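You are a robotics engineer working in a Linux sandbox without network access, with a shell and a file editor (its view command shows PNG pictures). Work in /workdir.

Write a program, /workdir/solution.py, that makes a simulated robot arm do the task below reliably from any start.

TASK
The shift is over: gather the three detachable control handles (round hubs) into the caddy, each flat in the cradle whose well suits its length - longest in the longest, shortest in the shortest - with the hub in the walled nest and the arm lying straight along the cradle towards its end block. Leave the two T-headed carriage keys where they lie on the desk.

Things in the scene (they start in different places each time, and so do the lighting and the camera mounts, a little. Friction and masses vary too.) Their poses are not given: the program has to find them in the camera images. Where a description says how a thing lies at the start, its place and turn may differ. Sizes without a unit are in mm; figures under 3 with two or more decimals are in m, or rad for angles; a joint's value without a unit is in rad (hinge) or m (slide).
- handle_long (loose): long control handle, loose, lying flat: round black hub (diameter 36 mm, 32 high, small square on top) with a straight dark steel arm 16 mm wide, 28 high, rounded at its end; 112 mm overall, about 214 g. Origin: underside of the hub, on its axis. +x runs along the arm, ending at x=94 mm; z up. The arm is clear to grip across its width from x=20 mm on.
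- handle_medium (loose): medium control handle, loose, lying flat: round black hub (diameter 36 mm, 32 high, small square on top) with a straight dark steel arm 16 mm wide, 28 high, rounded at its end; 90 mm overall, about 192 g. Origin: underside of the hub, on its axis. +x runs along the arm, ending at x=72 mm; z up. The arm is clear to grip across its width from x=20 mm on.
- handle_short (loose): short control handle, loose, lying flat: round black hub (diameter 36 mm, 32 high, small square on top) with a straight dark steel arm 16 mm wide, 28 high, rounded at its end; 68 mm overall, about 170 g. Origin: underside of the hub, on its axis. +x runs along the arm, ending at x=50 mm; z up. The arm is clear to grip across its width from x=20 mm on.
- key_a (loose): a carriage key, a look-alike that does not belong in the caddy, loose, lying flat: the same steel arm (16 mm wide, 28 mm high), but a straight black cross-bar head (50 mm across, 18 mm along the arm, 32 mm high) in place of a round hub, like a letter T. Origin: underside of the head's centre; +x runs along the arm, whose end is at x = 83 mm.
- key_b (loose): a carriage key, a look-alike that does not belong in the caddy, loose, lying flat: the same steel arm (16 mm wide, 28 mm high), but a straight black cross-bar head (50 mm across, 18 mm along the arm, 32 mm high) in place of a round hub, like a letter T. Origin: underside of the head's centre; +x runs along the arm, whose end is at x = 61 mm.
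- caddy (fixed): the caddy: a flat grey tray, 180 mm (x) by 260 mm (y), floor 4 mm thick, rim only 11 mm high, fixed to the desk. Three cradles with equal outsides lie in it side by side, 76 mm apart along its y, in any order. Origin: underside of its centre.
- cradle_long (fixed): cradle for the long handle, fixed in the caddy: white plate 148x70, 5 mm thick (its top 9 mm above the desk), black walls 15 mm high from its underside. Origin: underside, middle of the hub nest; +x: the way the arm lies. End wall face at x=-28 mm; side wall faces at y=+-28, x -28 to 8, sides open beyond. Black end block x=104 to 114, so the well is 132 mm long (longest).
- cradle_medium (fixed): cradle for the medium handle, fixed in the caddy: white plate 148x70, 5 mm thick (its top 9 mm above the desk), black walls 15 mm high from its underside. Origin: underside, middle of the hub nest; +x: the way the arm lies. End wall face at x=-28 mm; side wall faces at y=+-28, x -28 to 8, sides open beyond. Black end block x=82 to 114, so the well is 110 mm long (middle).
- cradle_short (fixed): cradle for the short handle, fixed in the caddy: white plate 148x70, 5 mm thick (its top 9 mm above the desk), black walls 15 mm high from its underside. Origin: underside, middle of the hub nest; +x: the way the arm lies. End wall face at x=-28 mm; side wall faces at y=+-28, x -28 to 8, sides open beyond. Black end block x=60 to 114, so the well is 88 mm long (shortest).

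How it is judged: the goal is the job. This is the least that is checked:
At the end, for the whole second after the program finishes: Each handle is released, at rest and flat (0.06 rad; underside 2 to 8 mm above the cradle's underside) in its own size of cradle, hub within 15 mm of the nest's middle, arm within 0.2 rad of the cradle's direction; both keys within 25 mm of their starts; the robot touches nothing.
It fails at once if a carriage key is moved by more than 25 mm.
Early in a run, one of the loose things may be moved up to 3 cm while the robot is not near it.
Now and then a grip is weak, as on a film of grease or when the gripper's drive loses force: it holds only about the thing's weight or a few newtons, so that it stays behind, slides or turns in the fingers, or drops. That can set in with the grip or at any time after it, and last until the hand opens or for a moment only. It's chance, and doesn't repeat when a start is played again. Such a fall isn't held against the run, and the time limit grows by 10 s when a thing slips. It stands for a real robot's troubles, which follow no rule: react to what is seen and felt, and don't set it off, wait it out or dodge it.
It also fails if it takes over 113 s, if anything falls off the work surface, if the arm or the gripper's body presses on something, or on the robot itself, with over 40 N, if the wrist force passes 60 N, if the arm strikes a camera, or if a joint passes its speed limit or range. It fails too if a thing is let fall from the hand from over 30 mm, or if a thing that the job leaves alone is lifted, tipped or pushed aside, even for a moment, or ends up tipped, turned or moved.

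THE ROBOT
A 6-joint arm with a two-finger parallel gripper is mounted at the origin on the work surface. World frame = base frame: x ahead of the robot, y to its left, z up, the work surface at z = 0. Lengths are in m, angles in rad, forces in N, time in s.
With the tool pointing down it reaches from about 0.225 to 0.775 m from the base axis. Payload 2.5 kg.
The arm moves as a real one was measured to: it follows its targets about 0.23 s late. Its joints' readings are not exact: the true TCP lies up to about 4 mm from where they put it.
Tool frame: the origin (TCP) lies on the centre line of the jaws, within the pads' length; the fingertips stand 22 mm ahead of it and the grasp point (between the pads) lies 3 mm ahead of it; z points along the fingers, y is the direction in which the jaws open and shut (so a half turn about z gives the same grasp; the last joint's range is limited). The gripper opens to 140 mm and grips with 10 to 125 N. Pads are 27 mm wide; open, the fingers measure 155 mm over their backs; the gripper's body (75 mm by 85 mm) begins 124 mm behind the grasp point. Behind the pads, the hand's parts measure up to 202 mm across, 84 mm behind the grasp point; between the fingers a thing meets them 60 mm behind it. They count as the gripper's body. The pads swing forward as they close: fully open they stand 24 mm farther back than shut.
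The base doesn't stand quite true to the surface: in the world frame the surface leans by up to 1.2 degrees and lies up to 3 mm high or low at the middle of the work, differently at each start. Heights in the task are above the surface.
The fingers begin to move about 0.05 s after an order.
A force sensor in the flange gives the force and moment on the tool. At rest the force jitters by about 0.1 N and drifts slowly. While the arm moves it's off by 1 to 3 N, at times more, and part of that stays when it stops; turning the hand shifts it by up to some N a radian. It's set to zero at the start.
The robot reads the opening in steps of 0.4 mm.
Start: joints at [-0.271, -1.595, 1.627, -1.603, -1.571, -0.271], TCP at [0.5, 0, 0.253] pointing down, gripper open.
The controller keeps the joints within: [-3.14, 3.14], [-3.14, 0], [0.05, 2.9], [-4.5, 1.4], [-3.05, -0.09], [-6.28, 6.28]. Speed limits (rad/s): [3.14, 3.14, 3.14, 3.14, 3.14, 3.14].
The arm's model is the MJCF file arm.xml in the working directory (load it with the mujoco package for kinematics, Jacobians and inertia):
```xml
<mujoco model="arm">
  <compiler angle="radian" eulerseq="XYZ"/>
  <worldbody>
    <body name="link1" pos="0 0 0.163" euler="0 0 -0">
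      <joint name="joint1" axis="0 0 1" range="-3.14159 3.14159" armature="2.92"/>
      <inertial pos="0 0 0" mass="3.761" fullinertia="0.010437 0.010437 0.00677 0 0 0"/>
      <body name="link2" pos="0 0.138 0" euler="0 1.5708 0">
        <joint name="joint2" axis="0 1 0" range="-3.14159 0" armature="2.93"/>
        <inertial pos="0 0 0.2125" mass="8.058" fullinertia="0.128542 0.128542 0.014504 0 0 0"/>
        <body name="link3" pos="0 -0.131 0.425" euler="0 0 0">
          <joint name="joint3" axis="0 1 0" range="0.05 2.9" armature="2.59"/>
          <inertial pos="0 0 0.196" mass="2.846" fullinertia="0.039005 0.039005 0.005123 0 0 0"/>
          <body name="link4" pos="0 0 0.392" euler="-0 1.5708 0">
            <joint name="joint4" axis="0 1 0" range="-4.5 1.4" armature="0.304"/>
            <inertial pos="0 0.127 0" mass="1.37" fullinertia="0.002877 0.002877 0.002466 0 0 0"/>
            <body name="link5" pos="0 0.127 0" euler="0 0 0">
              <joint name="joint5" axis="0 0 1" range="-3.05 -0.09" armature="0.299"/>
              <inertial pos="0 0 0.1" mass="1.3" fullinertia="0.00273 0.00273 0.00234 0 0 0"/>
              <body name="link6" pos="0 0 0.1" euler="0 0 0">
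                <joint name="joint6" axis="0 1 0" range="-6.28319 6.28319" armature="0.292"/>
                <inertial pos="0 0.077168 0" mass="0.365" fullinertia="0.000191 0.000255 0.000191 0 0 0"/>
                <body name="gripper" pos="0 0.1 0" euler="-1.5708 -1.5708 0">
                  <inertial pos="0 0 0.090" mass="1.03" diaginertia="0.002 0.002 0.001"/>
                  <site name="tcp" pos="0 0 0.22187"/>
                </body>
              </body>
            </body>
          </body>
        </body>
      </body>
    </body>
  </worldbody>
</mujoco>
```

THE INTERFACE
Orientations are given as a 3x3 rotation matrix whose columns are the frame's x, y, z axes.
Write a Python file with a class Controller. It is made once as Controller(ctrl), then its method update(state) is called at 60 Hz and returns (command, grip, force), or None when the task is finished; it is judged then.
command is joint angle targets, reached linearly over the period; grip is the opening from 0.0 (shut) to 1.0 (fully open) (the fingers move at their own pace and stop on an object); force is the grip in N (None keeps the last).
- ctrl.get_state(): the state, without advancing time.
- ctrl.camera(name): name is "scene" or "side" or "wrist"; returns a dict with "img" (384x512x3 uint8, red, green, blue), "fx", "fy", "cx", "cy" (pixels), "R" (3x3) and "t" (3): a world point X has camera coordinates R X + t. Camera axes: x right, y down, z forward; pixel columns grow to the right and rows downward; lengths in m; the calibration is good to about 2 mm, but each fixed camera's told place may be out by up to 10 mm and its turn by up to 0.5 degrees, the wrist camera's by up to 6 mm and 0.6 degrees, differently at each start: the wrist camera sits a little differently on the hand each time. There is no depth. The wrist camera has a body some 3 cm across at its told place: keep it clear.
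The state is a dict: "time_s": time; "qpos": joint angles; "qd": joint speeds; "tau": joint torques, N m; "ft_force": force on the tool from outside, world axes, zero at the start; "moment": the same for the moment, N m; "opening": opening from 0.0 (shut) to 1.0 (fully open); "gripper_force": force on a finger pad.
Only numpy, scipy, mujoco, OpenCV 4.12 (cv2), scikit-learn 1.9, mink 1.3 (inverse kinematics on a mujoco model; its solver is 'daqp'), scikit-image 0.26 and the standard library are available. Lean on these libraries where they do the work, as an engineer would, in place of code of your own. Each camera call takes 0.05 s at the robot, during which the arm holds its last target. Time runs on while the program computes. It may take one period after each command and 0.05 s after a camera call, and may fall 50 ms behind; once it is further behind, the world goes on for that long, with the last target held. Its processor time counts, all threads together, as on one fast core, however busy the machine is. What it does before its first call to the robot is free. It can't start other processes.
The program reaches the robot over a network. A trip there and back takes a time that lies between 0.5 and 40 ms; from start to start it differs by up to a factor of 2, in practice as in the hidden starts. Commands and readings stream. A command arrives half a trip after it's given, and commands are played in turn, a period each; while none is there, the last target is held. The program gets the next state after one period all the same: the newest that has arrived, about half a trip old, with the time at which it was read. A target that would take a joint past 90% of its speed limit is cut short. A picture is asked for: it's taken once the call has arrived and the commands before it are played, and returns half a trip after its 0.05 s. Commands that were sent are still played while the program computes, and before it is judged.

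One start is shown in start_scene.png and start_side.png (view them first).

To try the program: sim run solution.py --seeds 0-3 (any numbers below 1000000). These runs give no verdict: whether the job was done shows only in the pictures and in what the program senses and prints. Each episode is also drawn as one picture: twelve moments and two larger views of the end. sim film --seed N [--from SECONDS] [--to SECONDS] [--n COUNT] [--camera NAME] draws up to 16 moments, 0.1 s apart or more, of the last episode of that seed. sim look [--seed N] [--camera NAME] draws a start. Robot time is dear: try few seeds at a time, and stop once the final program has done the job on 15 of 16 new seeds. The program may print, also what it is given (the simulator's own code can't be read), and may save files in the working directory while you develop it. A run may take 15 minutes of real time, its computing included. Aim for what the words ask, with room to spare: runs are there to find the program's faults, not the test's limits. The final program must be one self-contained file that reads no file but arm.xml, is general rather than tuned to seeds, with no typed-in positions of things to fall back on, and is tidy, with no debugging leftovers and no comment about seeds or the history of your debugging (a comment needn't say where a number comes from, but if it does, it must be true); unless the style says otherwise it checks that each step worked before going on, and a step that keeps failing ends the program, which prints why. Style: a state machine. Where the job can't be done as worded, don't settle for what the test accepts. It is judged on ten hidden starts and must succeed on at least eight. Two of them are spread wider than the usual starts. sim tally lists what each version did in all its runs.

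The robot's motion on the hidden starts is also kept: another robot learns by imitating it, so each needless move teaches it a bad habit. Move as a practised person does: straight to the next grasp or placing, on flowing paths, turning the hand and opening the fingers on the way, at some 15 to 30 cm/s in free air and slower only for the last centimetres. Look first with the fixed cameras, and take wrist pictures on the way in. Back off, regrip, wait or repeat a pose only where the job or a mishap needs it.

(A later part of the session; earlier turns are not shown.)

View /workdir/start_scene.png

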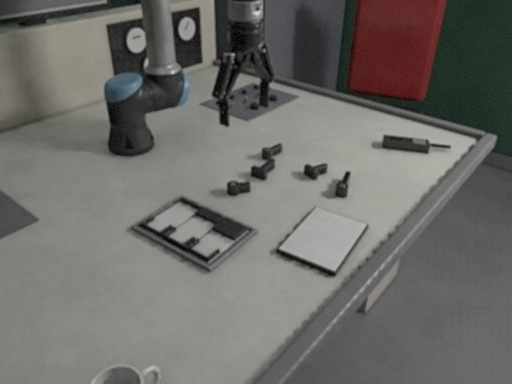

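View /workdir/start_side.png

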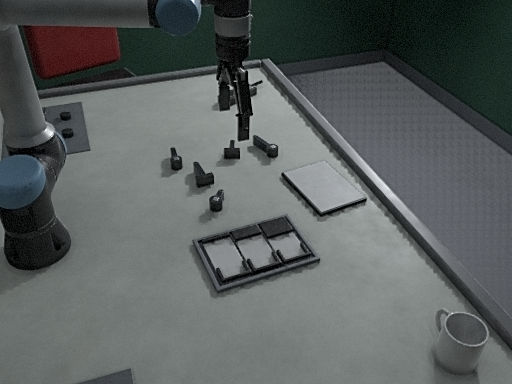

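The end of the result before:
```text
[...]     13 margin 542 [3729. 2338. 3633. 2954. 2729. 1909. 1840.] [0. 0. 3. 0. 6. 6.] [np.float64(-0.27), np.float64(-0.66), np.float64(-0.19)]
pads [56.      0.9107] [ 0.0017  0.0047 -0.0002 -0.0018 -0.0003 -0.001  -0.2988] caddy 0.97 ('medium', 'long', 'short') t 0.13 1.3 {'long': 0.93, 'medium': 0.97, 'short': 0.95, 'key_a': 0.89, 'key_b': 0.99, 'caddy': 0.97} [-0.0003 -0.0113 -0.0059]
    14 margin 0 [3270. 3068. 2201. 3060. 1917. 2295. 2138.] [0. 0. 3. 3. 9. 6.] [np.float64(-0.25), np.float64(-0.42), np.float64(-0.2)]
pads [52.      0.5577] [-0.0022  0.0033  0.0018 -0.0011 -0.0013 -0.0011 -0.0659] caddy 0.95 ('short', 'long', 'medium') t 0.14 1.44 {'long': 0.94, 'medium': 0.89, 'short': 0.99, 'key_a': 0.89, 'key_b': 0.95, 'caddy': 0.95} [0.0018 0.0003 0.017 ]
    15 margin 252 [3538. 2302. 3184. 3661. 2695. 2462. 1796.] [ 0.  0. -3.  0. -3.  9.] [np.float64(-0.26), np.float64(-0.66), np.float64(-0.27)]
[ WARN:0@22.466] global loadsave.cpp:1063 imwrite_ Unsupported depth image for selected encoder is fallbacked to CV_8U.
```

View /workdir/o2.png

View /workdir/a.png

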